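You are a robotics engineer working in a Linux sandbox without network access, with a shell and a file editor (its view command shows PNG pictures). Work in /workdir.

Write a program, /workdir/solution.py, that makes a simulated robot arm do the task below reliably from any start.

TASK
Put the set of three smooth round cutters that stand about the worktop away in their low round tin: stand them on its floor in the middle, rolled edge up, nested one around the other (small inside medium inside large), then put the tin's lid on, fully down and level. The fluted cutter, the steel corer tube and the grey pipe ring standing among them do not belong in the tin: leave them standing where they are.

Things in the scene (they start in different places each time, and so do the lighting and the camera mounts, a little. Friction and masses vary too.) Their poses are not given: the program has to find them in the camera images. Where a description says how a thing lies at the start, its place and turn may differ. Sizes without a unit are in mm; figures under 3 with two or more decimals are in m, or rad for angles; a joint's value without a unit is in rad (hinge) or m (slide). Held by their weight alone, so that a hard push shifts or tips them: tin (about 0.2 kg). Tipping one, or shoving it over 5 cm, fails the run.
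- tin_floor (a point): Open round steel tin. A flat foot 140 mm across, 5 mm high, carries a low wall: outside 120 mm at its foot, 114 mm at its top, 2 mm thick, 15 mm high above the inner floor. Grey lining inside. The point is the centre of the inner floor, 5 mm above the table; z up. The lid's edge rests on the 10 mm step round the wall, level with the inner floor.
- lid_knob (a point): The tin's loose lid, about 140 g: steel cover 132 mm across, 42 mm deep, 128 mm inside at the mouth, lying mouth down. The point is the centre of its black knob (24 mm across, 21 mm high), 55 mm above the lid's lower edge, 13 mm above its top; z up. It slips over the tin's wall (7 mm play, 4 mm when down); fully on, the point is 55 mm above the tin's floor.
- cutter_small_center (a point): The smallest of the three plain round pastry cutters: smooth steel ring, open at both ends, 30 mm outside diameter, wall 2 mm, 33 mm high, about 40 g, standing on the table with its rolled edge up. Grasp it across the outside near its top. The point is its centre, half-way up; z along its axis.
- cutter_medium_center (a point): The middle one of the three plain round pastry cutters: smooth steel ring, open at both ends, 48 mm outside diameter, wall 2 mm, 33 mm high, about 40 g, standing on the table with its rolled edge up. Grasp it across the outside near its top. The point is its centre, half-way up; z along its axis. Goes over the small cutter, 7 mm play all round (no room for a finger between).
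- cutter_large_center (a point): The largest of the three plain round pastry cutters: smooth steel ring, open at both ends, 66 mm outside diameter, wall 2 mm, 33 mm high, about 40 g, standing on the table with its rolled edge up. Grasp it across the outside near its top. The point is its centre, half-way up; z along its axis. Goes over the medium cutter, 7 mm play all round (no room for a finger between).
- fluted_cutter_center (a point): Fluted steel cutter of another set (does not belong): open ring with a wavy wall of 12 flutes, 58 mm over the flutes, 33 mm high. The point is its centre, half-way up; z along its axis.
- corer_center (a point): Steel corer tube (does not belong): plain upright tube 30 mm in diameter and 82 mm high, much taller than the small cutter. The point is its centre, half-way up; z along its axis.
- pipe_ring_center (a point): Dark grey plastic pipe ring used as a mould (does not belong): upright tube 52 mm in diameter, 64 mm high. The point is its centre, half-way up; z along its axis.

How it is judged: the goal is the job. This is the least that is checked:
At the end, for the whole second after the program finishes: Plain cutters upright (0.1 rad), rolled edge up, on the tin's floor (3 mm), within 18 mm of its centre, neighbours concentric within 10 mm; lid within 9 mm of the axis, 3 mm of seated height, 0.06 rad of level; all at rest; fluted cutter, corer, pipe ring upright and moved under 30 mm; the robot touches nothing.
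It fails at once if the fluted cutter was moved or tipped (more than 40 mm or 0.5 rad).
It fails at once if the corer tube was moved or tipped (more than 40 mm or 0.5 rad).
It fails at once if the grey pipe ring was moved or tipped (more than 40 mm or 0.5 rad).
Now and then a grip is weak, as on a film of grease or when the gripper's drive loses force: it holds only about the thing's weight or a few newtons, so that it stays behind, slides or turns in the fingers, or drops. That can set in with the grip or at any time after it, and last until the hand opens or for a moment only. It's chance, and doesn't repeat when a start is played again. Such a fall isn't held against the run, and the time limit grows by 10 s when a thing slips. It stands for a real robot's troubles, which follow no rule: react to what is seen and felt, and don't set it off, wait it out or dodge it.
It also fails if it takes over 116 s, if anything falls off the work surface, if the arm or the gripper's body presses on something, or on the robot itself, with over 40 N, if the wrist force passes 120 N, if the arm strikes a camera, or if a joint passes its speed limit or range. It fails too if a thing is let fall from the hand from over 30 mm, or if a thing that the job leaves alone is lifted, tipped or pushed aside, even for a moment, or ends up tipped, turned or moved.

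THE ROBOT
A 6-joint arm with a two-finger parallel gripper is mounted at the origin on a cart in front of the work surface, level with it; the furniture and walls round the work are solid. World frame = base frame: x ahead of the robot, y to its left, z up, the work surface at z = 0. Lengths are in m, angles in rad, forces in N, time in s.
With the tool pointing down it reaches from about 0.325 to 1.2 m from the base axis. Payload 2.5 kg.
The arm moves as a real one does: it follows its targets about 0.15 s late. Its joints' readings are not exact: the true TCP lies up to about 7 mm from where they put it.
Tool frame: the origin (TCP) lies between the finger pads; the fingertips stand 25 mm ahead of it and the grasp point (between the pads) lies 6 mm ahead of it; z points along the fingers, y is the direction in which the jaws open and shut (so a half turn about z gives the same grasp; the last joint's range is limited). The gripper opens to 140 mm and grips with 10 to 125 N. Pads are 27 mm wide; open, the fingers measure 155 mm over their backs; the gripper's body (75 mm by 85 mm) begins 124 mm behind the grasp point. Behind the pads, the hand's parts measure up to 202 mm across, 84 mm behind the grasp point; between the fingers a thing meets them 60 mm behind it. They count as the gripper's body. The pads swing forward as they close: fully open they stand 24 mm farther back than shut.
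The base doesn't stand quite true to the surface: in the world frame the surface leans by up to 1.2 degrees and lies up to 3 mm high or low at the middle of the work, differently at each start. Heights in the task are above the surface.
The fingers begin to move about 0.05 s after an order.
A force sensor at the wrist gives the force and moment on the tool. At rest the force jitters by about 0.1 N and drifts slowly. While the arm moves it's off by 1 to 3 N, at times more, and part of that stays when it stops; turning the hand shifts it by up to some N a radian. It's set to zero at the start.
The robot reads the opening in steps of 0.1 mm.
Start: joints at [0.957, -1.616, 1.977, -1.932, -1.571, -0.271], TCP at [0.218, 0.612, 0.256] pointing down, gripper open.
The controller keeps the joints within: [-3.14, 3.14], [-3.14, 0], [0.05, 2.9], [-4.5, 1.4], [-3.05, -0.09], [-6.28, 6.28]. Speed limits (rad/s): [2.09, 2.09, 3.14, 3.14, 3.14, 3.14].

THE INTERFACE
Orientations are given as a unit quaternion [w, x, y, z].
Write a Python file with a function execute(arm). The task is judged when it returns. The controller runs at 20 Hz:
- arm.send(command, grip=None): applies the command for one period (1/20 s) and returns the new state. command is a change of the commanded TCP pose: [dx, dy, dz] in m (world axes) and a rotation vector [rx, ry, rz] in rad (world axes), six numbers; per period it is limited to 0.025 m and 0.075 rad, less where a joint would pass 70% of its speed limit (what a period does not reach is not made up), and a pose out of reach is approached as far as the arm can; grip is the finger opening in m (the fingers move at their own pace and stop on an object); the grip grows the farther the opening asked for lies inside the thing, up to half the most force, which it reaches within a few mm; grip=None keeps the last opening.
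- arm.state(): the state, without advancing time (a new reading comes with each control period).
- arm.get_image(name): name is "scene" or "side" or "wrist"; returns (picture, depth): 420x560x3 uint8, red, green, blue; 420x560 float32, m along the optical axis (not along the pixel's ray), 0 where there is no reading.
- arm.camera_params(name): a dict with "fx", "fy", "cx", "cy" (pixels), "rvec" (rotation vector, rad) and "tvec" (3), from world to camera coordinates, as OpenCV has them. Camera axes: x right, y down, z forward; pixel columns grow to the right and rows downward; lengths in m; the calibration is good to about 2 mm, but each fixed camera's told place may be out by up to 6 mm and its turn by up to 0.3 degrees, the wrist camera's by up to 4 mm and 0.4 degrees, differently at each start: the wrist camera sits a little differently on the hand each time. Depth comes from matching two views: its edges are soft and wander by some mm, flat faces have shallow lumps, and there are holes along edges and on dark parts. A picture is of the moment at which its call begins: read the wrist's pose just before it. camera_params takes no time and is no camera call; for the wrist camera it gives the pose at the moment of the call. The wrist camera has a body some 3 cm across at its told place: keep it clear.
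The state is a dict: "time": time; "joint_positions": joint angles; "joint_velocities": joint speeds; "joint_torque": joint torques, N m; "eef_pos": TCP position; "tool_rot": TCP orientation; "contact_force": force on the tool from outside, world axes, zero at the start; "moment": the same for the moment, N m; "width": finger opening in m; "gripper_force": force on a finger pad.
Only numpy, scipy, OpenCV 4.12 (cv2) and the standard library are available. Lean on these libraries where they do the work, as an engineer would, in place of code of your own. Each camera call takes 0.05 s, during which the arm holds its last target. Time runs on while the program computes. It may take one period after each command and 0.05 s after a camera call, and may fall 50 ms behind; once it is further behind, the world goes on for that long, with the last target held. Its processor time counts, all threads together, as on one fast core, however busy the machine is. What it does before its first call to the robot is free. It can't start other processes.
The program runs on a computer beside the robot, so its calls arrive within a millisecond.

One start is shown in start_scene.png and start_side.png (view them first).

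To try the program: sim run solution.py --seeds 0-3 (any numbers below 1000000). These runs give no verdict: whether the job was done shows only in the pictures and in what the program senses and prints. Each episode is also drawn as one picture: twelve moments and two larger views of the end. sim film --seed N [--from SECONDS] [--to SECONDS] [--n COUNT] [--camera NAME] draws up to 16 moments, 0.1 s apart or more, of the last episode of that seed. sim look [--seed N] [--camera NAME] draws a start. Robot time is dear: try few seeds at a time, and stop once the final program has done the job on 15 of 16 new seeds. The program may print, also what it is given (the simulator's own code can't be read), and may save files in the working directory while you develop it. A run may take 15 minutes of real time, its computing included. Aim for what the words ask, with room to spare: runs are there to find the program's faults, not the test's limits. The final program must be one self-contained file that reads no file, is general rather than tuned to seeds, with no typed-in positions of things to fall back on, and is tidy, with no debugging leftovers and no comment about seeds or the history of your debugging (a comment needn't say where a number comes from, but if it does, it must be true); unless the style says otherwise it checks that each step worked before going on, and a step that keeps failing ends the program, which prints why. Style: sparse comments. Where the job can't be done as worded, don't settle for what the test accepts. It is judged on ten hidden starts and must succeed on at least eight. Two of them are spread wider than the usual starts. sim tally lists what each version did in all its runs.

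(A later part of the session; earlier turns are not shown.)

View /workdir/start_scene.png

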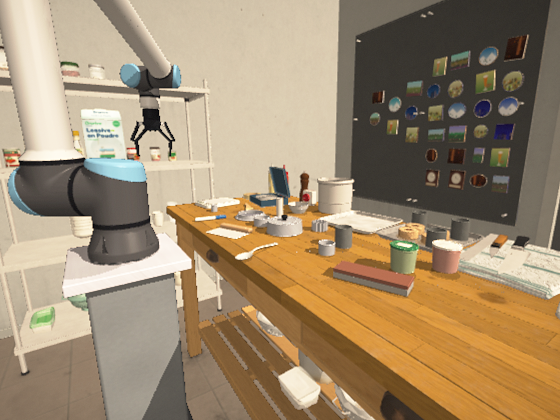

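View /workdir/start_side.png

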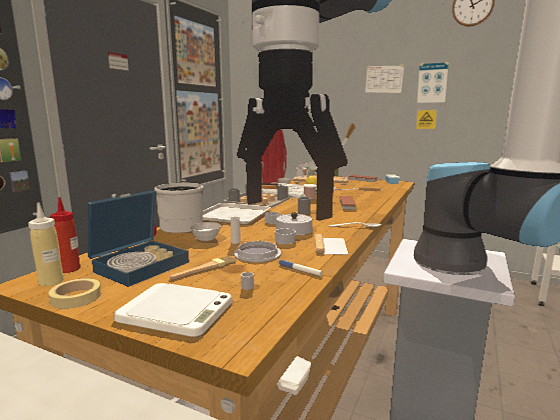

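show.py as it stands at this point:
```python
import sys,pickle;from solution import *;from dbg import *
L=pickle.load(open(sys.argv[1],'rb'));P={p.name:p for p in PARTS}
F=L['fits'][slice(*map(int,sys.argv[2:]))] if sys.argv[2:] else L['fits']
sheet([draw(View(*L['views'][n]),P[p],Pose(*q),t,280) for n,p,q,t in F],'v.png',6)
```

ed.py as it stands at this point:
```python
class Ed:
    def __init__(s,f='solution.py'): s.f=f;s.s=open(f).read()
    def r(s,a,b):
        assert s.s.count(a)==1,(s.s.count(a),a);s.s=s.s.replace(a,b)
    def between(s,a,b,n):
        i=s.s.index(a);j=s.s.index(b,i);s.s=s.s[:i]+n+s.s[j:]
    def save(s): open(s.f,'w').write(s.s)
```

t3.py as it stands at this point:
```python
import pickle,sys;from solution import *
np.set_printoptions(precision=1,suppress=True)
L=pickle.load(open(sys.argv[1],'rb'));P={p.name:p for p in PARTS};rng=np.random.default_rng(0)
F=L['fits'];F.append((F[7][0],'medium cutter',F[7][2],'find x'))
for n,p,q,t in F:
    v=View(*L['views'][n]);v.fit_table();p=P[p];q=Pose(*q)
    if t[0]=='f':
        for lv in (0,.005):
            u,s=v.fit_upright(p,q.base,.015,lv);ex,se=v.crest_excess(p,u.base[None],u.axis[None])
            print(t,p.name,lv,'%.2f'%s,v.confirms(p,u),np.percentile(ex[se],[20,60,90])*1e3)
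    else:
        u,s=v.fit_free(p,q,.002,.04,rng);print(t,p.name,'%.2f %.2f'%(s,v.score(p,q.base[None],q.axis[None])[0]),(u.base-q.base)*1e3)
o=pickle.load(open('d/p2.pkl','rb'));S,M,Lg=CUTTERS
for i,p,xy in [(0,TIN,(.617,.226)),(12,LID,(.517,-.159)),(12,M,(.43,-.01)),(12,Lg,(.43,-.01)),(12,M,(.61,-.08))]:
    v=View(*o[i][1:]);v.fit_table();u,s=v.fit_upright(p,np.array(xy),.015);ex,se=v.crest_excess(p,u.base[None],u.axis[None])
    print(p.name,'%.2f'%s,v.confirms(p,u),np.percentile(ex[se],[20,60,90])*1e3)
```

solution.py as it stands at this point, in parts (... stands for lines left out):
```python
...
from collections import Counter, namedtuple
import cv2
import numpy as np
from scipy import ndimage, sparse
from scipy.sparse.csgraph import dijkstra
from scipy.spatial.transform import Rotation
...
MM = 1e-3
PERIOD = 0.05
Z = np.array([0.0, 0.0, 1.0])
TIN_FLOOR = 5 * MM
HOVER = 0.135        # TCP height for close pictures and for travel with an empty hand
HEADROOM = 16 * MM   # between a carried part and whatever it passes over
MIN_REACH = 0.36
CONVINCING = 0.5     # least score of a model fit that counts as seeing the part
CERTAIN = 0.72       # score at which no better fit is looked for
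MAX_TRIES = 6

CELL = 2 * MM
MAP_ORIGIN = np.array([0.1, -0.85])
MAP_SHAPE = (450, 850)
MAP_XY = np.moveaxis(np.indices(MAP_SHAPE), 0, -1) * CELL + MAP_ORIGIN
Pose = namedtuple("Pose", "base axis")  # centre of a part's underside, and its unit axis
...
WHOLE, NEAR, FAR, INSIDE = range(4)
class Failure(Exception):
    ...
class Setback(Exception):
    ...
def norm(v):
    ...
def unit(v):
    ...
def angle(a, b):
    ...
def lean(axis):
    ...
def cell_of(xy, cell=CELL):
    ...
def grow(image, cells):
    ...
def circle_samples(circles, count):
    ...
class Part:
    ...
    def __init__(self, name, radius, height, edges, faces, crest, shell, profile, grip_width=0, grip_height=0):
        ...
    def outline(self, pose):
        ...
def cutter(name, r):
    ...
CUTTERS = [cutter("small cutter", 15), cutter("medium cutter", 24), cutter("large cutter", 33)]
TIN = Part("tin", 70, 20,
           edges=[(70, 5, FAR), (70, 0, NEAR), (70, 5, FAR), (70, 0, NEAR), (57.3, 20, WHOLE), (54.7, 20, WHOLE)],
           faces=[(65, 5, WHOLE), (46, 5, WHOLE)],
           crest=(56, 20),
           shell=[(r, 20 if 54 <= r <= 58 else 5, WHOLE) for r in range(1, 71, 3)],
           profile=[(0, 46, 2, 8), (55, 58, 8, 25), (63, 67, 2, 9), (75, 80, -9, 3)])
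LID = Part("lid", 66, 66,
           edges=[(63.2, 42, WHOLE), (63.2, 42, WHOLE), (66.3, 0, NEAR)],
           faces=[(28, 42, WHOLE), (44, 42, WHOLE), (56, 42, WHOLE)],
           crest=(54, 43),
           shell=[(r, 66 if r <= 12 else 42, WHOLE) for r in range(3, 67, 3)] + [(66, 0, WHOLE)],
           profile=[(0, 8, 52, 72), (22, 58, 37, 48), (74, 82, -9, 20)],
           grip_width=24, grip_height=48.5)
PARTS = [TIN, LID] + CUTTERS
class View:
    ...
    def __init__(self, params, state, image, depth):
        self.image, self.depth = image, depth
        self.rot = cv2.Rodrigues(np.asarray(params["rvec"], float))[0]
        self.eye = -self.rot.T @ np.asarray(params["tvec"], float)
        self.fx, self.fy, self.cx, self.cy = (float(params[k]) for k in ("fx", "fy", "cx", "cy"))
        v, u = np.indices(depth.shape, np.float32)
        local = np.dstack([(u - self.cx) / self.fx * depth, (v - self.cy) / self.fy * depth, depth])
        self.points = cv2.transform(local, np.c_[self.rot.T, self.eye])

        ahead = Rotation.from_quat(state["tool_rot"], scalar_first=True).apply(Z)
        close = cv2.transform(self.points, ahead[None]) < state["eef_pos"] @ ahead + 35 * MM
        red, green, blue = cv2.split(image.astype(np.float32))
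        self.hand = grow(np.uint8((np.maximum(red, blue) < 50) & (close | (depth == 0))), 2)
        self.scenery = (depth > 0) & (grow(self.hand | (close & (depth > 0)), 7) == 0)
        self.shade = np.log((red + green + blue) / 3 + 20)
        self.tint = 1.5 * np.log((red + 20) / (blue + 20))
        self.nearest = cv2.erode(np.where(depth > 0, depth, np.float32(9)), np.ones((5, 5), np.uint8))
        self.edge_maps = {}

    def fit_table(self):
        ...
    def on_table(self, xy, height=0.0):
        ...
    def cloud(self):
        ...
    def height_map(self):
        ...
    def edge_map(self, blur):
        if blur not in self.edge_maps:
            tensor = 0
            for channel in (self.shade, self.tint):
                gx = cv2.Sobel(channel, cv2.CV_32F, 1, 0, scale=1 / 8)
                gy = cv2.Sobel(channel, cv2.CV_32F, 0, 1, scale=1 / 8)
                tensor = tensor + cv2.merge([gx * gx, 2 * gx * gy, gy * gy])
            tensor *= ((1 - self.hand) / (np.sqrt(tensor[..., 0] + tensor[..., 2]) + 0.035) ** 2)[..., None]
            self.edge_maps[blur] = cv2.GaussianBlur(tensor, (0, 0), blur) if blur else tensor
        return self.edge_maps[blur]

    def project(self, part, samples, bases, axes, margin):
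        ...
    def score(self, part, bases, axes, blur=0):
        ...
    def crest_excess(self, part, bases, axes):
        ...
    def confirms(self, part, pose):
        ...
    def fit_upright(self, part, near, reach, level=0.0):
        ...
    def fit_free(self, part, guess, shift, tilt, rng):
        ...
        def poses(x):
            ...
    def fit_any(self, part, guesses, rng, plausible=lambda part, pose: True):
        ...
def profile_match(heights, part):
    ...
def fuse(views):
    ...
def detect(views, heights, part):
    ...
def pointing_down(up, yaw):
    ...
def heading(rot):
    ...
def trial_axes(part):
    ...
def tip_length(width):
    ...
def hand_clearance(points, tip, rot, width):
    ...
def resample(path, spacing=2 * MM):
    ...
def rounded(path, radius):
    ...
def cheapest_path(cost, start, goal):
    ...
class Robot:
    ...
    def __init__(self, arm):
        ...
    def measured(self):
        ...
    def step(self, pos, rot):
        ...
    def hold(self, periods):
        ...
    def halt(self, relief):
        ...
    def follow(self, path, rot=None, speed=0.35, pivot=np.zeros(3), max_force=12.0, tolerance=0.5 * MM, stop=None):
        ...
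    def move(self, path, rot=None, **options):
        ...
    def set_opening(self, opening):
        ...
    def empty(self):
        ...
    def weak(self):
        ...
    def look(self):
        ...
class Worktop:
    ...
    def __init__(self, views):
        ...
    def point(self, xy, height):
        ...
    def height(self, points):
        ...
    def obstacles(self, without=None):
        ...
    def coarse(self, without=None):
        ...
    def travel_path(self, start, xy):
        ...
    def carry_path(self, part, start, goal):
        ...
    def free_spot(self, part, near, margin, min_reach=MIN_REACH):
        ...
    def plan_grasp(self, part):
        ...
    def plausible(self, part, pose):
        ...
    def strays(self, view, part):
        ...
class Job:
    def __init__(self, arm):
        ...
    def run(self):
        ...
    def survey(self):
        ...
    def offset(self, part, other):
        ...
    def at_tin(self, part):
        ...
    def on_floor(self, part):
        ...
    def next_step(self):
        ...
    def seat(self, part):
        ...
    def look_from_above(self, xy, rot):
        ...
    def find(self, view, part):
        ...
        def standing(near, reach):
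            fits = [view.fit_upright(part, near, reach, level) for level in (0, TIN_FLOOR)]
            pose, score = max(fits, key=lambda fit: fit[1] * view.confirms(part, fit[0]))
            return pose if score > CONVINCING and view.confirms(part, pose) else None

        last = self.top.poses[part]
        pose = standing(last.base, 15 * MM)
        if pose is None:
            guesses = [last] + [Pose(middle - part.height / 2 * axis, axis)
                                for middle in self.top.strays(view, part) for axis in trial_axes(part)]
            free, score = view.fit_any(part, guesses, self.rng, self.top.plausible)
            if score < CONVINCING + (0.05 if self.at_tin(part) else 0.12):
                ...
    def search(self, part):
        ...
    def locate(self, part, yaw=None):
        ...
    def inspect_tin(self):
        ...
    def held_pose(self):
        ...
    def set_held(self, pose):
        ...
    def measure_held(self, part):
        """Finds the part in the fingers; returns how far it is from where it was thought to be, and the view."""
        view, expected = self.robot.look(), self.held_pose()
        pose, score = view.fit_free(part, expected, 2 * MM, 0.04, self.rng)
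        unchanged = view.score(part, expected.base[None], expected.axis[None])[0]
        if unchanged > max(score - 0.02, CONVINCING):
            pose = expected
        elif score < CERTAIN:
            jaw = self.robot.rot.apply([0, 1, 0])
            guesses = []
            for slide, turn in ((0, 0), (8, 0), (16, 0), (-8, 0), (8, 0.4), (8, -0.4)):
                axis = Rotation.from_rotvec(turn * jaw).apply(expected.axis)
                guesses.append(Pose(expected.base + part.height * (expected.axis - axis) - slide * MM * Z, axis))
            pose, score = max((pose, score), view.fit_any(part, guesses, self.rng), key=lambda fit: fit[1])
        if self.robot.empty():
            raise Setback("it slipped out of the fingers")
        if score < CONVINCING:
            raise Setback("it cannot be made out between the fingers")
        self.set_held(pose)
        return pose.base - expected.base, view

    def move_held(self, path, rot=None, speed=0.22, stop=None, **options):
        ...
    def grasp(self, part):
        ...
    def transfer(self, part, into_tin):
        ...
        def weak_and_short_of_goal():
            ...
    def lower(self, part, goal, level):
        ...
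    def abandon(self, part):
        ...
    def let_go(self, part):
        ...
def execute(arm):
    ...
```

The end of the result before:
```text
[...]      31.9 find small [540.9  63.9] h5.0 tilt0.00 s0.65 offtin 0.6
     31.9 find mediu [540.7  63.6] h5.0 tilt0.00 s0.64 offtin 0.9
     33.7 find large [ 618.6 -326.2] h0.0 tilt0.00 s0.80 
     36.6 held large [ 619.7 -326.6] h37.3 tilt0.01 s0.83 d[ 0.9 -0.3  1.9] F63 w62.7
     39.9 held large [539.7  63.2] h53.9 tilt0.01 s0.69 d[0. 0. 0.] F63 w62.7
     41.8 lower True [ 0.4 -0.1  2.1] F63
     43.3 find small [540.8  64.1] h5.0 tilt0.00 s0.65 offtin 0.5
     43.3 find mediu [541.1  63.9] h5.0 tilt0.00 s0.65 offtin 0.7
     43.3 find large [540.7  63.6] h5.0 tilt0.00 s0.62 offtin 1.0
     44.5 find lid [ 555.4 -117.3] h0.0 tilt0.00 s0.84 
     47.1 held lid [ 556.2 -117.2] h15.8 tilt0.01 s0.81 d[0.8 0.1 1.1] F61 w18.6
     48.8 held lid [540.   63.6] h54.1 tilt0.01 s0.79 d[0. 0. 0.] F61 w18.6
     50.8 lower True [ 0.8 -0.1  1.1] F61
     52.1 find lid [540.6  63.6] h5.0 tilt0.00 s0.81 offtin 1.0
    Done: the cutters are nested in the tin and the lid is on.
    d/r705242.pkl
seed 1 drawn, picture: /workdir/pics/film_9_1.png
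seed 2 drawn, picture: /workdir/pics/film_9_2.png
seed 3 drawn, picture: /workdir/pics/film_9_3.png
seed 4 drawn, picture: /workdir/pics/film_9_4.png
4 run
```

```bash
cd /workdir; python3 show.py d/r564825.pkl; sim tally | tail -3
```

View /workdir/v.png

View /workdir/pics/film_9_1.png

```text
version 4, dev.py: 2 runs, on seeds 1-2; peak wrist force 17 N, highest fall 0 mm, largest shift of a thing to be left alone 0 mm
version 5, dev.py: 4 runs, on seeds 1-4; peak wrist force 19 N, highest fall 0 mm, largest shift of a thing to be left alone 0 mm
The program as it stands hasn't run.
```

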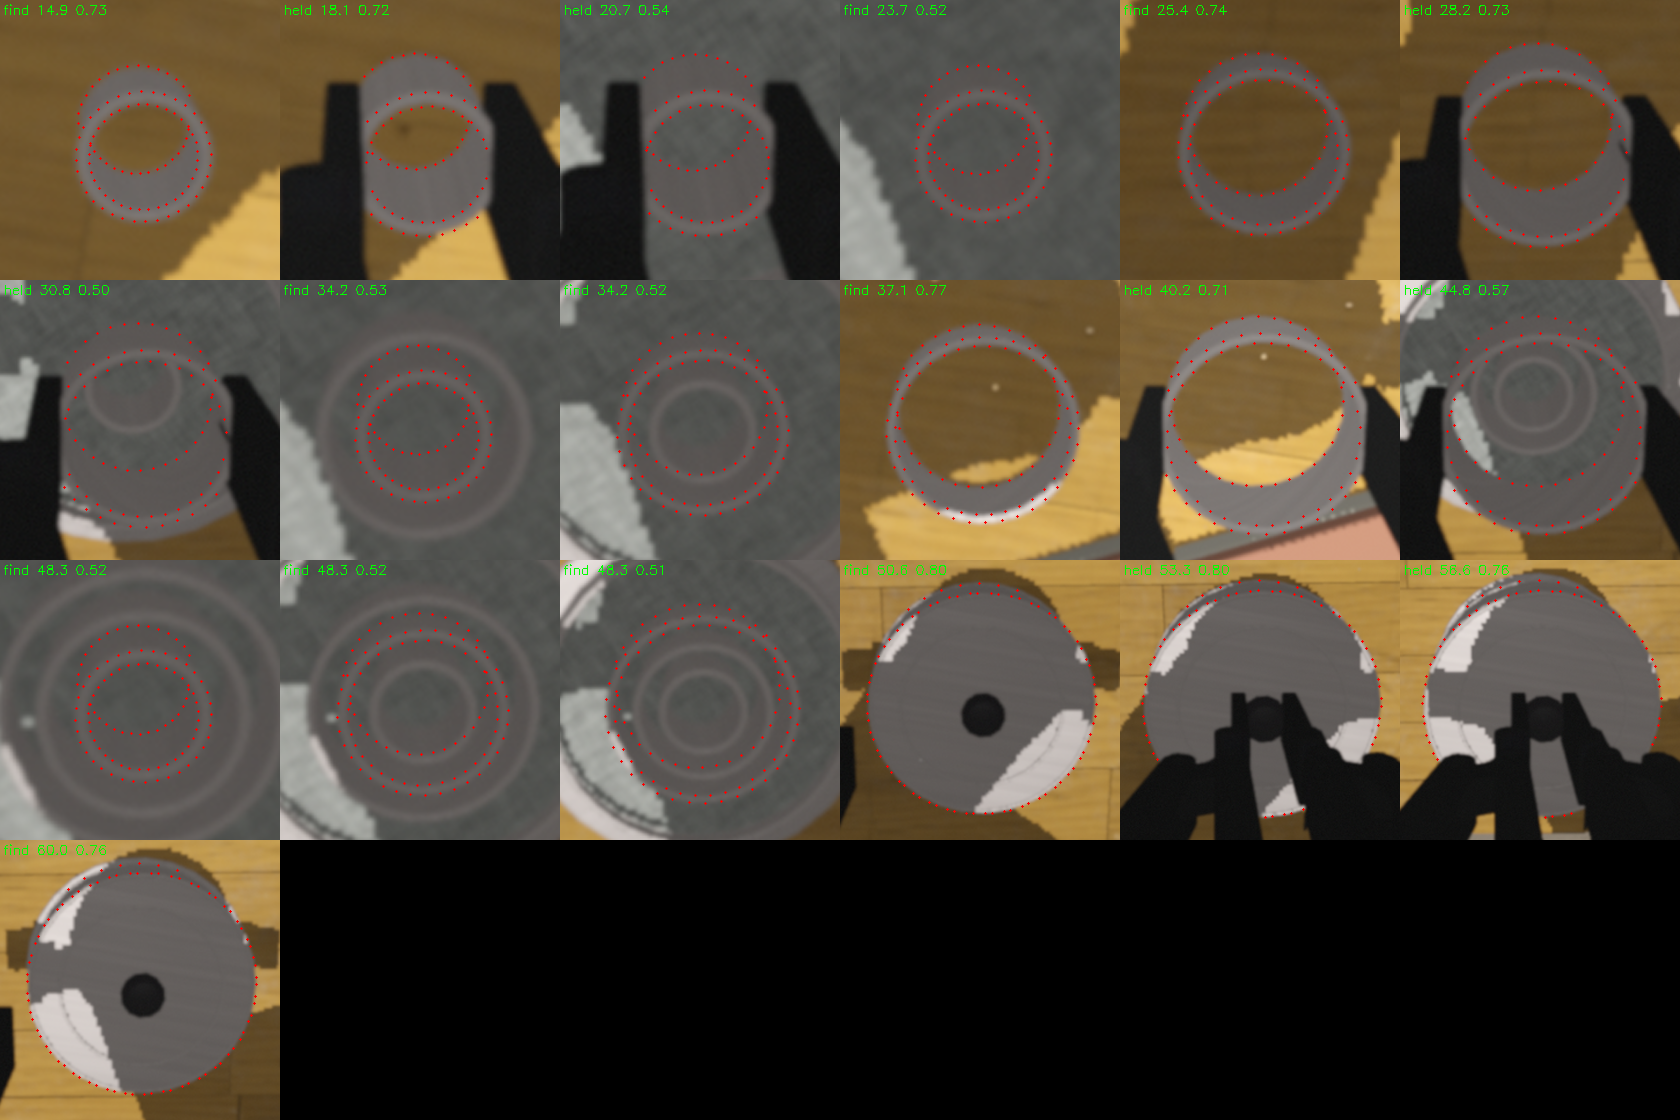

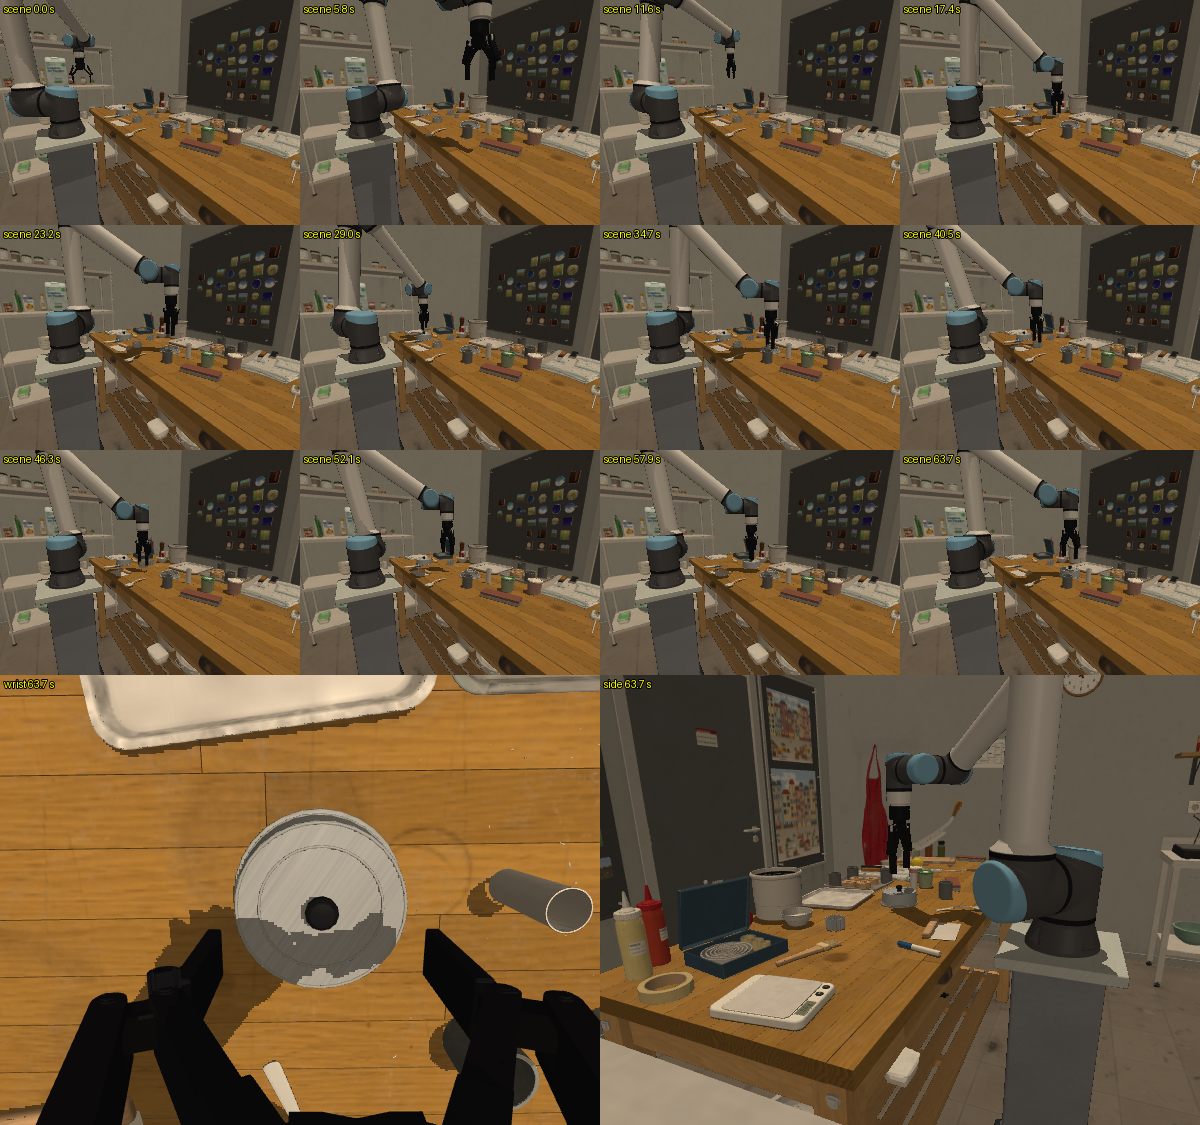

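```bash
cd /workdir; python3 - <<'E'
from ed import *
e=Ed()
e.r("np.maximum(red, blue) < 50","np.maximum(red, blue) < 45")
e.between("            tensor *= ((1 - self.hand)","            self.edge_maps[blur] =",'''            strength = np.sqrt(tensor[..., 0] + tensor[..., 2])
            contrast = np.clip(cv2.blur(strength, (15, 15)), 0.012, 0.035)
            tensor *= ((1 - self.hand) / (strength + contrast) ** 2)[..., None]
''')
e.between("CONVINCING = 0.5","CERTAIN","FAINT = 0.44         # least score of a model fit to a part where it is expected, steel against the tin\nCONVINCING = 0.6     # least score of one found anywhere else\n")
e.r("return pose if score > CONVINCING and view","return pose if score > FAINT and view")
e.r("if score < CONVINCING + (0.05 if self.at_tin(part) else 0.12):","against_tin = norm(free.base - self.top.poses[TIN].base) < TIN.radius\n            if score < CONVINCING - 0.08 * against_tin:")
e.r("max(score - 0.02, CONVINCING)","max(score - 0.02, FAINT)")
e.r("        if score < CONVINCING:\n","        if score < FAINT:\n")
e.save()
E
python3 t3.py d/r564825.pkl | grep -v False
cat > fault.py <<'E'

# ---- development: injected drops (part, distance from the tin at which the fingers lose it) ----
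_plans={752733:[('small',.03),('large',.03)],659662:[('mediu',.02),('lid',.035)],564825:[('small',.058),('mediu',.05)],705242:[('small',.16),('large',.065),('lid',.1)]}
_J=[None];_wrap(Job,'__init__',lambda r,j,a:_J.__setitem__(0,j))
_tr=Job.transfer
def _t2(j,p,i): j.cur=p if i else None;print(_t(),'TRANSFER',p.name,i);return _tr(j,p,i)
Job.transfer=_t2
class _Proxy:
    def __init__(s,a): s.a=a;s.n=0;s.plan=_plans[int(abs(a.camera_params('scene')['tvec'][0])*1e7%1e6)]
    def __getattr__(s,k): return getattr(s.a,k)
    def send(s,c,g):
        j=_J[0]
        if s.plan and j.held is not None and j.cur and j.cur.name[:5]==s.plan[0][0] and norm((j.held_pose().base-j.top.poses[TIN].base)[:2])<s.plan[0][1]+.012:
            print(_t(),'INJECT',s.plan.pop(0));s.n=3;s.w=j.cur.grip_width+.003
        if s.n: s.n-=1;g=s.w
        return s.a.send(c,g)
_e2=execute
def execute(arm): _e2(_Proxy(arm))
E
cat solution.py hook.py fault.py > devf.py; sim run devf.py --seeds 1-4
```

```text
find 14.9 0.73 small cutter 0 0.73 True [-0.4  0.7  1.3]
held 18.1 0.72 small cutter 0.71 0.71 [ 0.1 -0.1  0.2]
held 20.7 0.54 small cutter 0.59 0.59 [0. 0. 0.]
find 23.7 0.52 small cutter 0.005 0.59 True [0.3 0.7 1.3]
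find 25.4 0.74 medium cutter 0 0.74 True [-0.4  0.5  1.4]
held 28.2 0.73 medium cutter 0.73 0.73 [ 0.1 -0.4  0.1]
held 30.8 0.50 medium cutter 0.56 0.55 [-0.3  0.2 -0.5]
find 34.2 0.53 small cutter 0.005 0.58 True [0.1 0.7 1.3]
find 34.2 0.52 medium cutter 0.005 0.56 True [0.  0.9 1.3]
find 37.1 0.77 large cutter 0 0.76 True [-0.2  0.6  0.8]
held 40.2 0.71 large cutter 0.71 0.71 [0. 0. 0.]
held 44.8 0.57 large cutter 0.62 0.61 [0.3 0.2 0.8]
find 48.3 0.52 small cutter 0.005 0.58 True [0.3 0.8 1.2]
find 48.3 0.52 medium cutter 0.005 0.56 True [0.2 0.9 1.5]
find 48.3 0.51 large cutter 0.005 0.54 True [0.2 0.8 1.2]
find 50.6 0.80 lid 0 0.80 True [0.5 0.9 1.3]
held 53.3 0.80 lid 0.81 0.81 [-0.  -0.  -0.1]
held 56.6 0.76 lid 0.77 0.77 [-0.2  0.2 -0. ]
find 60.0 0.76 lid 0.005 0.77 True [0.7 1.1 1.7]
find x medium cutter 0.005 0.56 True [0.  0.9 1.3]
tin 0.79 True [0.3 0.8 1.1]
lid 0.84 True [0.7 1.1 1.5]
medium cutter 0.39 True [-4.4 -0.8  0.3]
seed 1: ran (72.88 s, 1.08 s of it while the program computed)
  peaks (forces smoothed over 0.04 s; joint_speed as a share of its limit): {'wrist_N': 15.47, 'joint_speed': 0.49}
  printed:
    tin [ 567.1 -216.4] 0.73; lid [463.3 265.6] 0.84; small [616.8 -11.4] 0.62; mediu [526.4 400.6] 0.78; large [445. -13.] 0.78
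     14.1 TRANSFER small cutter True
     15.9 find small [619.2  -9.5] h0.0 tilt0.00 s0.81 
     18.7 held small [622.9  -9.1] h28.5 tilt0.02 s0.72 d[3.6 0.4 1. ] F62 w25.4
     20.0 INJECT ('small', 0.03)
    small cutter: it slipped out of the fingers
     21.9 find small [ 573.2 -210.8] h5.0 tilt0.00 s0.63 offtin 9.8
     21.9 TRANSFER medium cutter True
     24.4 find mediu [534.7 399.4] h0.0 tilt0.00 s0.81 
     27.3 held mediu [534.8 399.5] h37.3 tilt0.00 s0.74 d[0. 0. 0.] F62 w44.7
     31.2 held mediu [ 572.5 -212.2] h54.7 tilt0.02 s0.59 d[-0.2  0.4  0.6] F62 w44.7
     33.2 lower True [ 0.4 -0.2  0.8] F62
     34.8 find small [ 573.4 -210.5] h5.0 tilt0.00 s0.67 offtin 10.2
     34.8 find mediu [ 572.8 -213.7] h5.0 tilt0.00 s0.66 offtin 6.9
     34.8 TRANSFER large cutter True
     36.2 find large [441.7 -12.2] h0.0 tilt0.00 s0.79 
     39.1 held large [442.3 -12.5] h40.9 tilt0.01 s0.76 d[ 0.5 -0.3  0. ] F63 w61.6
     40.6 INJECT ('large', 0.03)
    large cutter: it slipped out of the fingers
     42.5 find small [ 573.  -210.7] h5.0 tilt0.00 s0.64 offtin 9.9
     42.5 find mediu [ 577.1 -215.3] h5.0 tilt0.00 s0.56 offtin 8.0
     42.5 find large [ 581.9 -209.9] h5.0 tilt0.00 s0.55 offtin 15.1
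     42.5 TRANSFER large cutter True
     43.1 find large [ 582.1 -210. ] h5.0 tilt0.00 s0.53 offtin 15.2
     46.3 held large [ 582.6 -210.8] h53.1 tilt0.02 s0.62 d[ 0.3 -0.7 -0. ] F63 w62.7
     47.4 held large [560.6 -80.9] h36.4 tilt0.02 s0.76 d[0. 0. 0.] F63 w62.7
     49.1 lower True [ 0.4 -0.2  0.9] F63
     50.7 find large [560.5 -79.6] h0.0 tilt0.00 s0.77 
     51.7 find small [ 573.1 -210.4] h5.0 tilt0.00 s0.64 offtin 10.2
     51.7 find mediu [ 577.3 -215.1] h5.0 tilt0.00 s0.58 offtin 8.2
     51.7 TRANSFER large cutter True
     52.8 find large [560.1 -79.3] h0.0 tilt0.00 s0.77 
     55.5 held large [561.  -79.2] h27.7 tilt0.01 s0.77 d[0.7 0.1 0.1] F63 w63.5
     56.7 held large [ 575.6 -215.5] h54.1 tilt0.01 s0.64 d[0. 0. 0.] F63 w63.5
     58.8 lower True [ 0.5 -0.3  0.3] F63
     60.4 find small [ 573.3 -210.6] h5.0 tilt0.00 s0.63 offtin 10.3
     60.4 find mediu [ 577.5 -215. ] h5.0 tilt0.00 s0.60 offtin 8.6
     60.4 find large [ 575.4 -217.3] h5.0 tilt0.00 s0.65 offtin 5.6
     60.4 TRANSFER lid True
     62.5 find lid [464.9 264.8] h0.0 tilt0.00 s0.83 
     65.2 held lid [464.9 264.8] h24.1 tilt0.00 s0.75 d[0. 0. 0.] F61 w18.2
     68.1 held lid [ 571.  -219.3] h54.2 tilt0.01 s0.76 d[0. 0. 0.] F61 w18.2
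     70.1 lower True [ 0.2 -0.2  0.1] F61
     71.5 find lid [ 571.  -221.1] h5.0 tilt0.00 s0.80 offtin 0.4
    Done: the cutters are nested in the tin and the lid is on.
    d/r752733.pkl
seed 2: ran (83.32 s, 3.52 s of it while the program computed)
  peaks (forces smoothed over 0.04 s; joint_speed as a share of its limit): {'wrist_N': 16.61, 'joint_speed': 0.49}
  printed:
    tin [609.8 224.6] 0.76; lid [ 510.2 -153.8] 0.88; small [ 585.2 -299.8] 0.65; mediu [661.9   3.3] 0.74; large [ 350.2 -445.7] 0.74
     12.9 TRANSFER small cutter True
     15.1 find small [ 587.  -301.5] h0.0 tilt0.00 s0.79 
     17.9 held small [ 587.4 -301.9] h18.6 tilt0.02 s0.77 d[ 0.3 -0.3  1.2] F61 w25.8
     21.3 held small [610.6 225.8] h36.2 tilt0.02 s0.64 d[0. 0. 0.] F61 w25.8
     22.8 lower True [0.9 0.1 1.2] F62
     24.2 find small [611.3 226.1] h5.0 tilt0.00 s0.65 offtin 1.3
     24.2 TRANSFER medium cutter True
     25.5 find mediu [663.9   2.5] h0.0 tilt0.00 s0.82 
     28.3 held mediu [664.5   2.6] h20.3 tilt0.01 s0.80 d[0.5 0.1 0.4] F62 w44.2
     29.6 INJECT ('mediu', 0.02)
    medium cutter: it slipped out of the fingers
     31.5 find small [610.  232.6] h5.0 tilt0.00 s0.67 offtin 5.5
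     32.3 find mediu [598.7 177.5] h29.1 tilt1.56 s0.53 offtin 51.1
     32.3 TRANSFER medium cutter True
     34.6 find mediu [607.2 198.9] h23.2 tilt1.28 s0.56 offtin 28.5
     36.0 find mediu [602.9 174.7] h28.4 tilt1.56 s0.54 offtin 53.0
     37.6 find mediu [602.6 175. ] h28.4 tilt1.56 s0.56 offtin 52.8
     41.8 held mediu [603.3 174.8] h63.5 tilt1.59 s0.71 d[ 0.5 -0.3  3.7] F62 w44.5
     42.9 held mediu [658.9  70.6] h35.7 tilt1.59 s0.73 d[0. 0. 0.] F62 w44.5
     44.8 held mediu [659.9  69.5] h40.8 tilt0.01 s0.83 d[0. 0. 0.] F62 w44.5
     46.5 lower True [ 0.4  0.  -0.3] F62
     49.0 find mediu [660.3  65.6] h0.0 tilt0.00 s0.78 
     50.9 find small [610.  232.4] h5.0 tilt0.00 s0.66 offtin 5.5
     50.9 TRANSFER medium cutter True
     52.1 find mediu [657.   68.5] h0.0 tilt0.00 s0.79 
     54.8 held mediu [658.1  68.6] h14.9 tilt0.02 s0.81 d[1.  0.1 0.8] F62 w44.6
     56.1 held mediu [610.2 228.7] h54.0 tilt0.02 s0.66 d[0. 0. 0.] F62 w44.6
     58.1 lower True [0.5 0.  0.9] F62
     59.6 find small [610.  232.5] h5.0 tilt0.00 s0.70 offtin 5.6
     59.6 find mediu [610.1 229.1] h5.0 tilt0.00 s0.62 offtin 2.2
     59.6 TRANSFER large cutter True
     62.4 find large [ 349.  -443.4] h0.0 tilt0.00 s0.80 
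     65.3 held large [ 349.5 -443.7] h46.9 tilt0.00 s0.81 d[ 0.4 -0.1  1.2] F63 w63.0
     70.0 held large [610.2 226.7] h54.3 tilt0.01 s0.72 d[0. 0. 0.] F63 w63.0
     71.9 lower True [ 0.4 -0.   1.3] F63
     73.3 find small [609.9 232.4] h5.0 tilt0.00 s0.68 offtin 5.6
     73.3 find mediu [610.1 229.1] h5.0 tilt0.00 s0.65 offtin 2.3
     73.3 find large [610.7 227.3] h5.0 tilt0.00 s0.67 offtin 0.7
     73.3 TRANSFER lid True
     75.1 find lid [ 510.8 -154.3] h0.0 tilt0.00 s0.86 
     78.0 held lid [ 511.9 -154.7] h36.1 tilt0.02 s0.84 d[ 1.1 -0.3  0.1] F61 w18.4
     80.2 INJECT ('lid', 0.035)
    lid: it slipped out of the fingers
     82.0 find lid [609.9 229. ] h5.0 tilt0.00 s0.84 offtin 2.2
    Done: the cutters are nested in the tin and the lid is on.
    d/r659662.pkl
seed 3: stopped at 114.03 s: the program stopped with an error, or used up its computing time (114.03 s, 4.03 s of it while the program computed)
  peaks (forces smoothed over 0.04 s; joint_speed as a share of its limit): {'wrist_N': 15.81, 'joint_speed': 0.67}
  printed:
    Traceback (most recent call last):
      File "/workdir/devf.py", line 906, in execute
        def execute(arm): _e2(_Proxy(arm))
                          ~~~^^^^^^^^^^^^^
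      File "/workdir/devf.py", line 888, in execute
        f='d/r%d.pkl'%int(abs(arm.camera_params('scene')['tvec'][0])*1e7%1e6);print(f);_pk.dump(_L,open(f,'wb'))
                                                                                       ~~~~~~~~^^^^^^^^^^^^^^^^^
    OSError: [Errno 27] File too large
    tin [393.6 310.3] 0.71; lid [ 606.9 -240.9] 0.83; small [471.4 -84.9] 0.70; mediu [605.  -1.] 0.68; large [ 489.7 -458.8] 0.81
     13.3 TRANSFER small cutter True
     15.1 find small [467.2 -84.2] h0.0 tilt0.00 s0.74 
     18.1 held small [467.9 -83.3] h40.3 tilt0.02 s0.73 d[0.6 1.  1.4] F61 w26.1
     20.1 INJECT ('small', 0.058)
    small cutter: it slipped out of the fingers
     22.6 find small [410.8 344.4] h18.4 tilt1.53 s0.58 offtin 37.6
     22.6 TRANSFER small cutter True
     25.1 find small [412.8 344.6] h18.9 tilt1.53 s0.57 offtin 38.6
     29.2 held small [412.7 346.3] h51.1 tilt1.57 s0.63 d[-0.3  1.7  1.3] F62 w24.5
     31.2 held small [649.  200.6] h30.3 tilt1.56 s0.67 d[0. 0. 0.] F62 w24.5
     33.0 held small [650.  200.1] h29.0 tilt0.04 s0.83 d[ 0.6  0.2 -0.7] F62 w24.5
     34.5 lower True [ 0.2 -0.   1.6] F62
     36.9 find small [649.7 199.7] h0.0 tilt0.00 s0.69 
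     38.9 TRANSFER small cutter True
     40.4 find small [648.4 199.9] h0.0 tilt0.00 s0.70 
     43.3 held small [649.3 199.6] h14.1 tilt0.03 s0.71 d[ 0.8 -0.4  0.1] F62 w25.6
     45.1 held small [397.1 309.1] h36.2 tilt0.03 s0.56 d[0. 0. 0.] F62 w25.6
     46.7 lower True [0.4 0.2 0.3] F62
     48.2 find small [395.6 309.8] h5.0 tilt0.00 s0.55 offtin 0.8
     48.2 TRANSFER medium cutter True
     49.9 find mediu [607.4  -1.4] h0.0 tilt0.00 s0.74 
     52.7 held mediu [607.9  -2.3] h17.4 tilt0.01 s0.74 d[ 0.4 -0.9  1. ] F62 w43.7
     54.8 INJECT ('mediu', 0.05)
    medium cutter: it slipped out of the fingers
     56.6 find small [385.5 316.8] h5.0 tilt0.00 s0.50 offtin 12.7
     57.3 find mediu [406.  311.7] h28.5 tilt1.55 s0.56 offtin 9.9
     57.3 TRANSFER medium cutter False
     59.1 find mediu [406.8 312.2] h28.3 tilt1.55 s0.55 offtin 10.9
     63.5 held mediu [405.3 313. ] h77.5 tilt1.59 s0.64 d[-1.7  0.8  1. ] F62 w43.8
     66.0 held mediu [598.8 -10.4] h41.9 tilt1.59 s0.71 d[0. 0. 0.] F62 w43.8
     67.9 held mediu [599.5 -10.2] h41.7 tilt0.01 s0.80 d[0. 0. 0.] F62 w43.8
     69.7 lower True [ 0.6 -0.3  1.9] F62
     72.1 find mediu [601.   -9.4] h0.0 tilt0.00 s0.74 
     74.0 find small [385.7 316.4] h5.0 tilt0.00 s0.54 offtin 12.4
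     74.0 TRANSFER small cutter True
     75.1 find small [386.  316.5] h5.0 tilt0.00 s0.55 offtin 12.2
     78.2 held small [386.7 316.4] h22.0 tilt0.02 s0.56 d[ 0.6 -0.1  1. ] F61 w25.6
     79.2 held small [396.  309.9] h22.0 tilt0.02 s0.56 d[0. 0. 0.] F61 w25.6
     80.3 lower True [0.6 0.1 1. ] F61
     81.9 find small [396.3 309.9] h5.0 tilt0.00 s0.55 offtin 0.2
     81.9 TRANSFER medium cutter True
     83.6 find mediu [600.8  -9.9] h0.0 tilt0.00 s0.75 
     86.5 held mediu [601.4 -10.8] h18.3 tilt0.00 s0.72 d[ 0.5 -0.7  1.1] F62 w44.9
     89.1 held mediu [396.7 309.5] h54.0 tilt0.01 s0.54 d[0. 0. 0.] F62 w44.9
     91.0 lower True [0.5 0.  1.4] F62
     92.6 find small [396.  310.3] h5.0 tilt0.00 s0.55 offtin 0.2
     92.6 find mediu [396.5 309.9] h5.0 tilt0.00 s0.57 offtin 0.4
     92.6 TRANSFER large cutter True
     95.5 find large [ 486.6 -458.6] h0.0 tilt0.00 s0.76 
     98.7 held large [ 487.4 -459.5] h43.5 tilt0.01 s0.72 d[ 0.7 -0.7  1.1] F63 w62.8
    103.4 held large [396.7 309.5] h54.2 tilt0.01 s0.59 d[0. 0. 0.] F63 w62.8
    105.4 lower True [0.8 0.1 1.6] F63
    106.9 find small [396.2 309.6] h5.0 tilt0.00 s0.55 offtin 0.6
    106.9 find mediu [396.7 309.9] h5.0 tilt0.00 s0.54 offtin 0.5
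    106.9 find large [396.5 309.9] h5.0 tilt0.00 s0.54 offtin 0.4
    106.9 TRANSFER lid True
    109.3 find lid [ 606.  -239.5] h0.0 tilt0.00 s0.80 
    112.0 held lid [ 607.1 -239.3] h15.1 tilt0.02 s0.80 d[1.2 0.2 0.3] F61 w18.1
    Stopped: DEV late.
    d/r564825.pkl
seed 4: stopped at 114.02 s: the program stopped with an error, or used up its computing time (114.02 s, 2.17 s of it while the program computed)
  peaks (forces smoothed over 0.04 s; joint_speed as a share of its limit): {'wrist_N': 20.01, 'joint_speed': 0.5}
  printed:
    Traceback (most recent call last):
      File "/workdir/devf.py", line 906, in execute
        def execute(arm): _e2(_Proxy(arm))
                          ~~~^^^^^^^^^^^^^
      File "/workdir/devf.py", line 888, in execute
        f='d/r%d.pkl'%int(abs(arm.camera_params('scene')['tvec'][0])*1e7%1e6);print(f);_pk.dump(_L,open(f,'wb'))
                                                                                       ~~~~~~~~^^^^^^^^^^^^^^^^^
    OSError: [Errno 27] File too large
    tin [543.2  65.4] 0.70; lid [ 554.8 -114.2] 0.84; small [412.5 301.9] 0.74; mediu [715.8  39.1] 0.76; large [ 620. -329.] 0.68
     13.7 TRANSFER small cutter True
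     15.3 find small [416.2 300.9] h0.0 tilt0.00 s0.81 
     18.3 held small [417.3 301.3] h42.7 tilt0.01 s0.79 d[1.  0.4 2.1] F61 w25.8
     19.2 INJECT ('small', 0.16)
    small cutter: the grip weakened
     21.4 find small [523.4 191.8] h0.0 tilt0.00 s0.80 
     21.4 TRANSFER small cutter True
     22.3 find small [522.9 191.8] h0.0 tilt0.00 s0.79 
     25.1 held small [523.9 191.9] h25.3 tilt0.00 s0.74 d[1.  0.1 2.1] F61 w26.8
     26.3 held small [540.5  65.8] h35.7 tilt0.00 s0.65 d[0. 0. 0.] F61 w26.8
     27.8 lower True [ 0.9 -0.2  2.1] F61
     29.1 find small [540.9  64.2] h5.0 tilt0.00 s0.63 offtin 0.4
     29.1 TRANSFER medium cutter True
     30.4 find mediu [712.8  39.8] h0.0 tilt0.00 s0.82 
     33.2 held mediu [713.6  39.6] h40.1 tilt0.01 s0.81 d[ 0.7 -0.2  1.7] F62 w45.3
     34.7 held mediu [541.3  64.6] h53.8 tilt0.01 s0.62 d[0. 0. 0.] F62 w45.3
     36.6 lower True [ 0.7 -0.1  1.8] F62
     38.0 find small [540.5  64. ] h5.0 tilt0.00 s0.65 offtin 0.7
     38.0 find mediu [541.3  63.8] h5.0 tilt0.00 s0.64 offtin 1.1
     38.0 TRANSFER large cutter True
     39.9 find large [ 618.5 -326.2] h0.0 tilt0.00 s0.82 
     42.7 held large [ 619.6 -326.7] h37.0 tilt0.01 s0.82 d[ 1.  -0.4  1.6] F63 w62.7
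     45.5 INJECT ('large', 0.065)
    large cutter: it slipped out of the fingers
     47.4 find small [543.5  82. ] h5.0 tilt0.00 s0.60 offtin 4.9
     48.5 find mediu [542.1  88.9] h5.0 tilt0.00 s0.60 offtin 11.8
     48.6 find large [477.9  18.9] h10.7 tilt0.32 s0.79 offtin 87.7
     48.6 TRANSFER large cutter False
     49.5 find large [477.4  20.7] h11.2 tilt0.32 s0.79 offtin 86.8
     53.2 held large [479.8  20.3] h49.5 tilt0.31 s0.77 d[ 2.2 -0.4  0.9] F63 w63.5
     54.7 held large [489.8 228.9] h28.8 tilt0.31 s0.81 d[0. 0. 0.] F63 w63.5
     55.4 held large [491.  230.4] h28.8 tilt0.02 s0.81 d[ 0.1  0.1 -0.2] F63 w63.5
     56.7 lower True [0.4 0.  3.8] F63
     58.3 find large [490.2 229.5] h0.0 tilt0.00 s0.81 
     59.4 find small [543.8  81.9] h5.0 tilt0.00 s0.62 offtin 5.2
     59.4 find mediu [542.5  88.8] h5.0 tilt0.00 s0.58 offtin 12.2
     59.4 TRANSFER medium cutter True
     61.2 find mediu [543.2  88.7] h5.0 tilt0.00 s0.60 offtin 12.0
     64.4 held mediu [544.   88.5] h54.4 tilt0.01 s0.67 d[ 0.5 -0.2  1.7] F62 w44.7
     65.5 held mediu [629.  179.1] h35.7 tilt0.01 s0.79 d[0. 0. 0.] F62 w44.7
     67.1 lower True [0.6 0.  3.7] F62
     68.5 find mediu [630.1 180.1] h0.0 tilt0.00 s0.80 
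     70.4 find small [543.9  81.6] h5.0 tilt0.00 s0.63 offtin 5.2
     70.4 TRANSFER medium cutter True
     71.5 find mediu [629.9 180.4] h0.0 tilt0.00 s0.79 
     74.4 held mediu [630.5 180.4] h36.6 tilt0.00 s0.80 d[ 0.5 -0.   2. ] F62 w45.3
     75.5 held mediu [544.7  80. ] h53.9 tilt0.00 s0.63 d[0. 0. 0.] F62 w45.3
     77.4 lower True [ 1.  -0.1  2. ] F62
     78.9 find small [543.8  81.6] h5.0 tilt0.00 s0.65 offtin 5.1
     78.9 find mediu [544.3  79. ] h5.0 tilt0.00 s0.64 offtin 2.5
     78.9 TRANSFER large cutter True
     80.1 find large [490.2 229.6] h0.0 tilt0.00 s0.80 
     82.7 held large [490.8 229.6] h18.1 tilt0.01 s0.82 d[0.6 0.  1.6] F63 w63.2
     84.1 held large [544.  79.] h53.9 tilt0.01 s0.70 d[0. 0. 0.] F63 w63.2
     86.0 lower True [ 0.7 -0.1  1.8] F63
     87.5 find small [544.   81.7] h5.0 tilt0.00 s0.68 offtin 4.9
     87.5 find mediu [544.3  78.9] h5.0 tilt0.00 s0.66 offtin 2.2
     87.5 find large [544.5  77.6] h5.0 tilt0.00 s0.62 offtin 1.0
     87.5 TRANSFER lid True
     88.7 find lid [ 555.2 -117.3] h0.0 tilt0.00 s0.84 
     91.3 held lid [ 555.5 -117.6] h0.9 tilt0.01 s0.81 d[  0.2  -0.2 -13. ] F3 w22.3
    lid: it slid in the fingers while being lifted
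     92.8 find lid [ 555.1 -118. ] h0.0 tilt0.00 s0.84 
     92.8 TRANSFER lid True
     93.2 find lid [ 555.1 -118. ] h0.0 tilt0.00 s0.84 
     95.8 held lid [ 556.1 -118.2] h16.0 tilt0.01 s0.80 d[ 1.  -0.1  1.2] F61 w18.6
     96.9 INJECT ('lid', 0.1)
    lid: it slipped out of the fingers
     98.8 find lid [493.5  31.3] h21.5 tilt0.31 s0.72 offtin 67.9
     98.8 TRANSFER lid False
     99.7 find lid [492.9  33.1] h21.5 tilt0.32 s0.81 offtin 67.1
    103.2 held lid [493.3  33.5] h72.7 tilt0.30 s0.76 d[ 0.2  0.5 -0.5] F61 w18.6
    104.4 held lid [490.4 -98.3] h40.0 tilt0.32 s0.79 d[1.  0.6 0.7] F61 w18.6
    105.1 held lid [490.8 -99.6] h40.1 tilt0.01 s0.81 d[0. 0. 0.] F61 w18.6
    106.8 lower True [ 0.8 -0.5  2.9] F61
    108.2 find lid [ 490.2 -100.4] h0.0 tilt0.00 s0.84 
    109.4 find small [543.6  81.9] h5.0 tilt0.00 s0.67 offtin 4.9
    109.4 find mediu [544.3  78.9] h5.0 tilt0.00 s0.66 offtin 2.1
    109.4 find large [544.4  78.1] h5.0 tilt0.00 s0.62 offtin 1.4
    109.4 TRANSFER lid True
    110.6 find lid [ 490.1 -100.5] h0.0 tilt0.00 s0.85 
    113.3 held lid [491.  -99.7] h23.4 tilt0.02 s0.82 d[0.9 0.8 1.2] F61 w18.6
    Stopped: DEV late.
    d/r705242.pkl
seed 1 drawn, picture: /workdir/pics/film_13_1.png
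seed 2 drawn, picture: /workdir/pics/film_13_2.png
seed 3 drawn, picture: /workdir/pics/film_13_3.png
seed 4 drawn, picture: /workdir/pics/film_13_4.png
4 run
```

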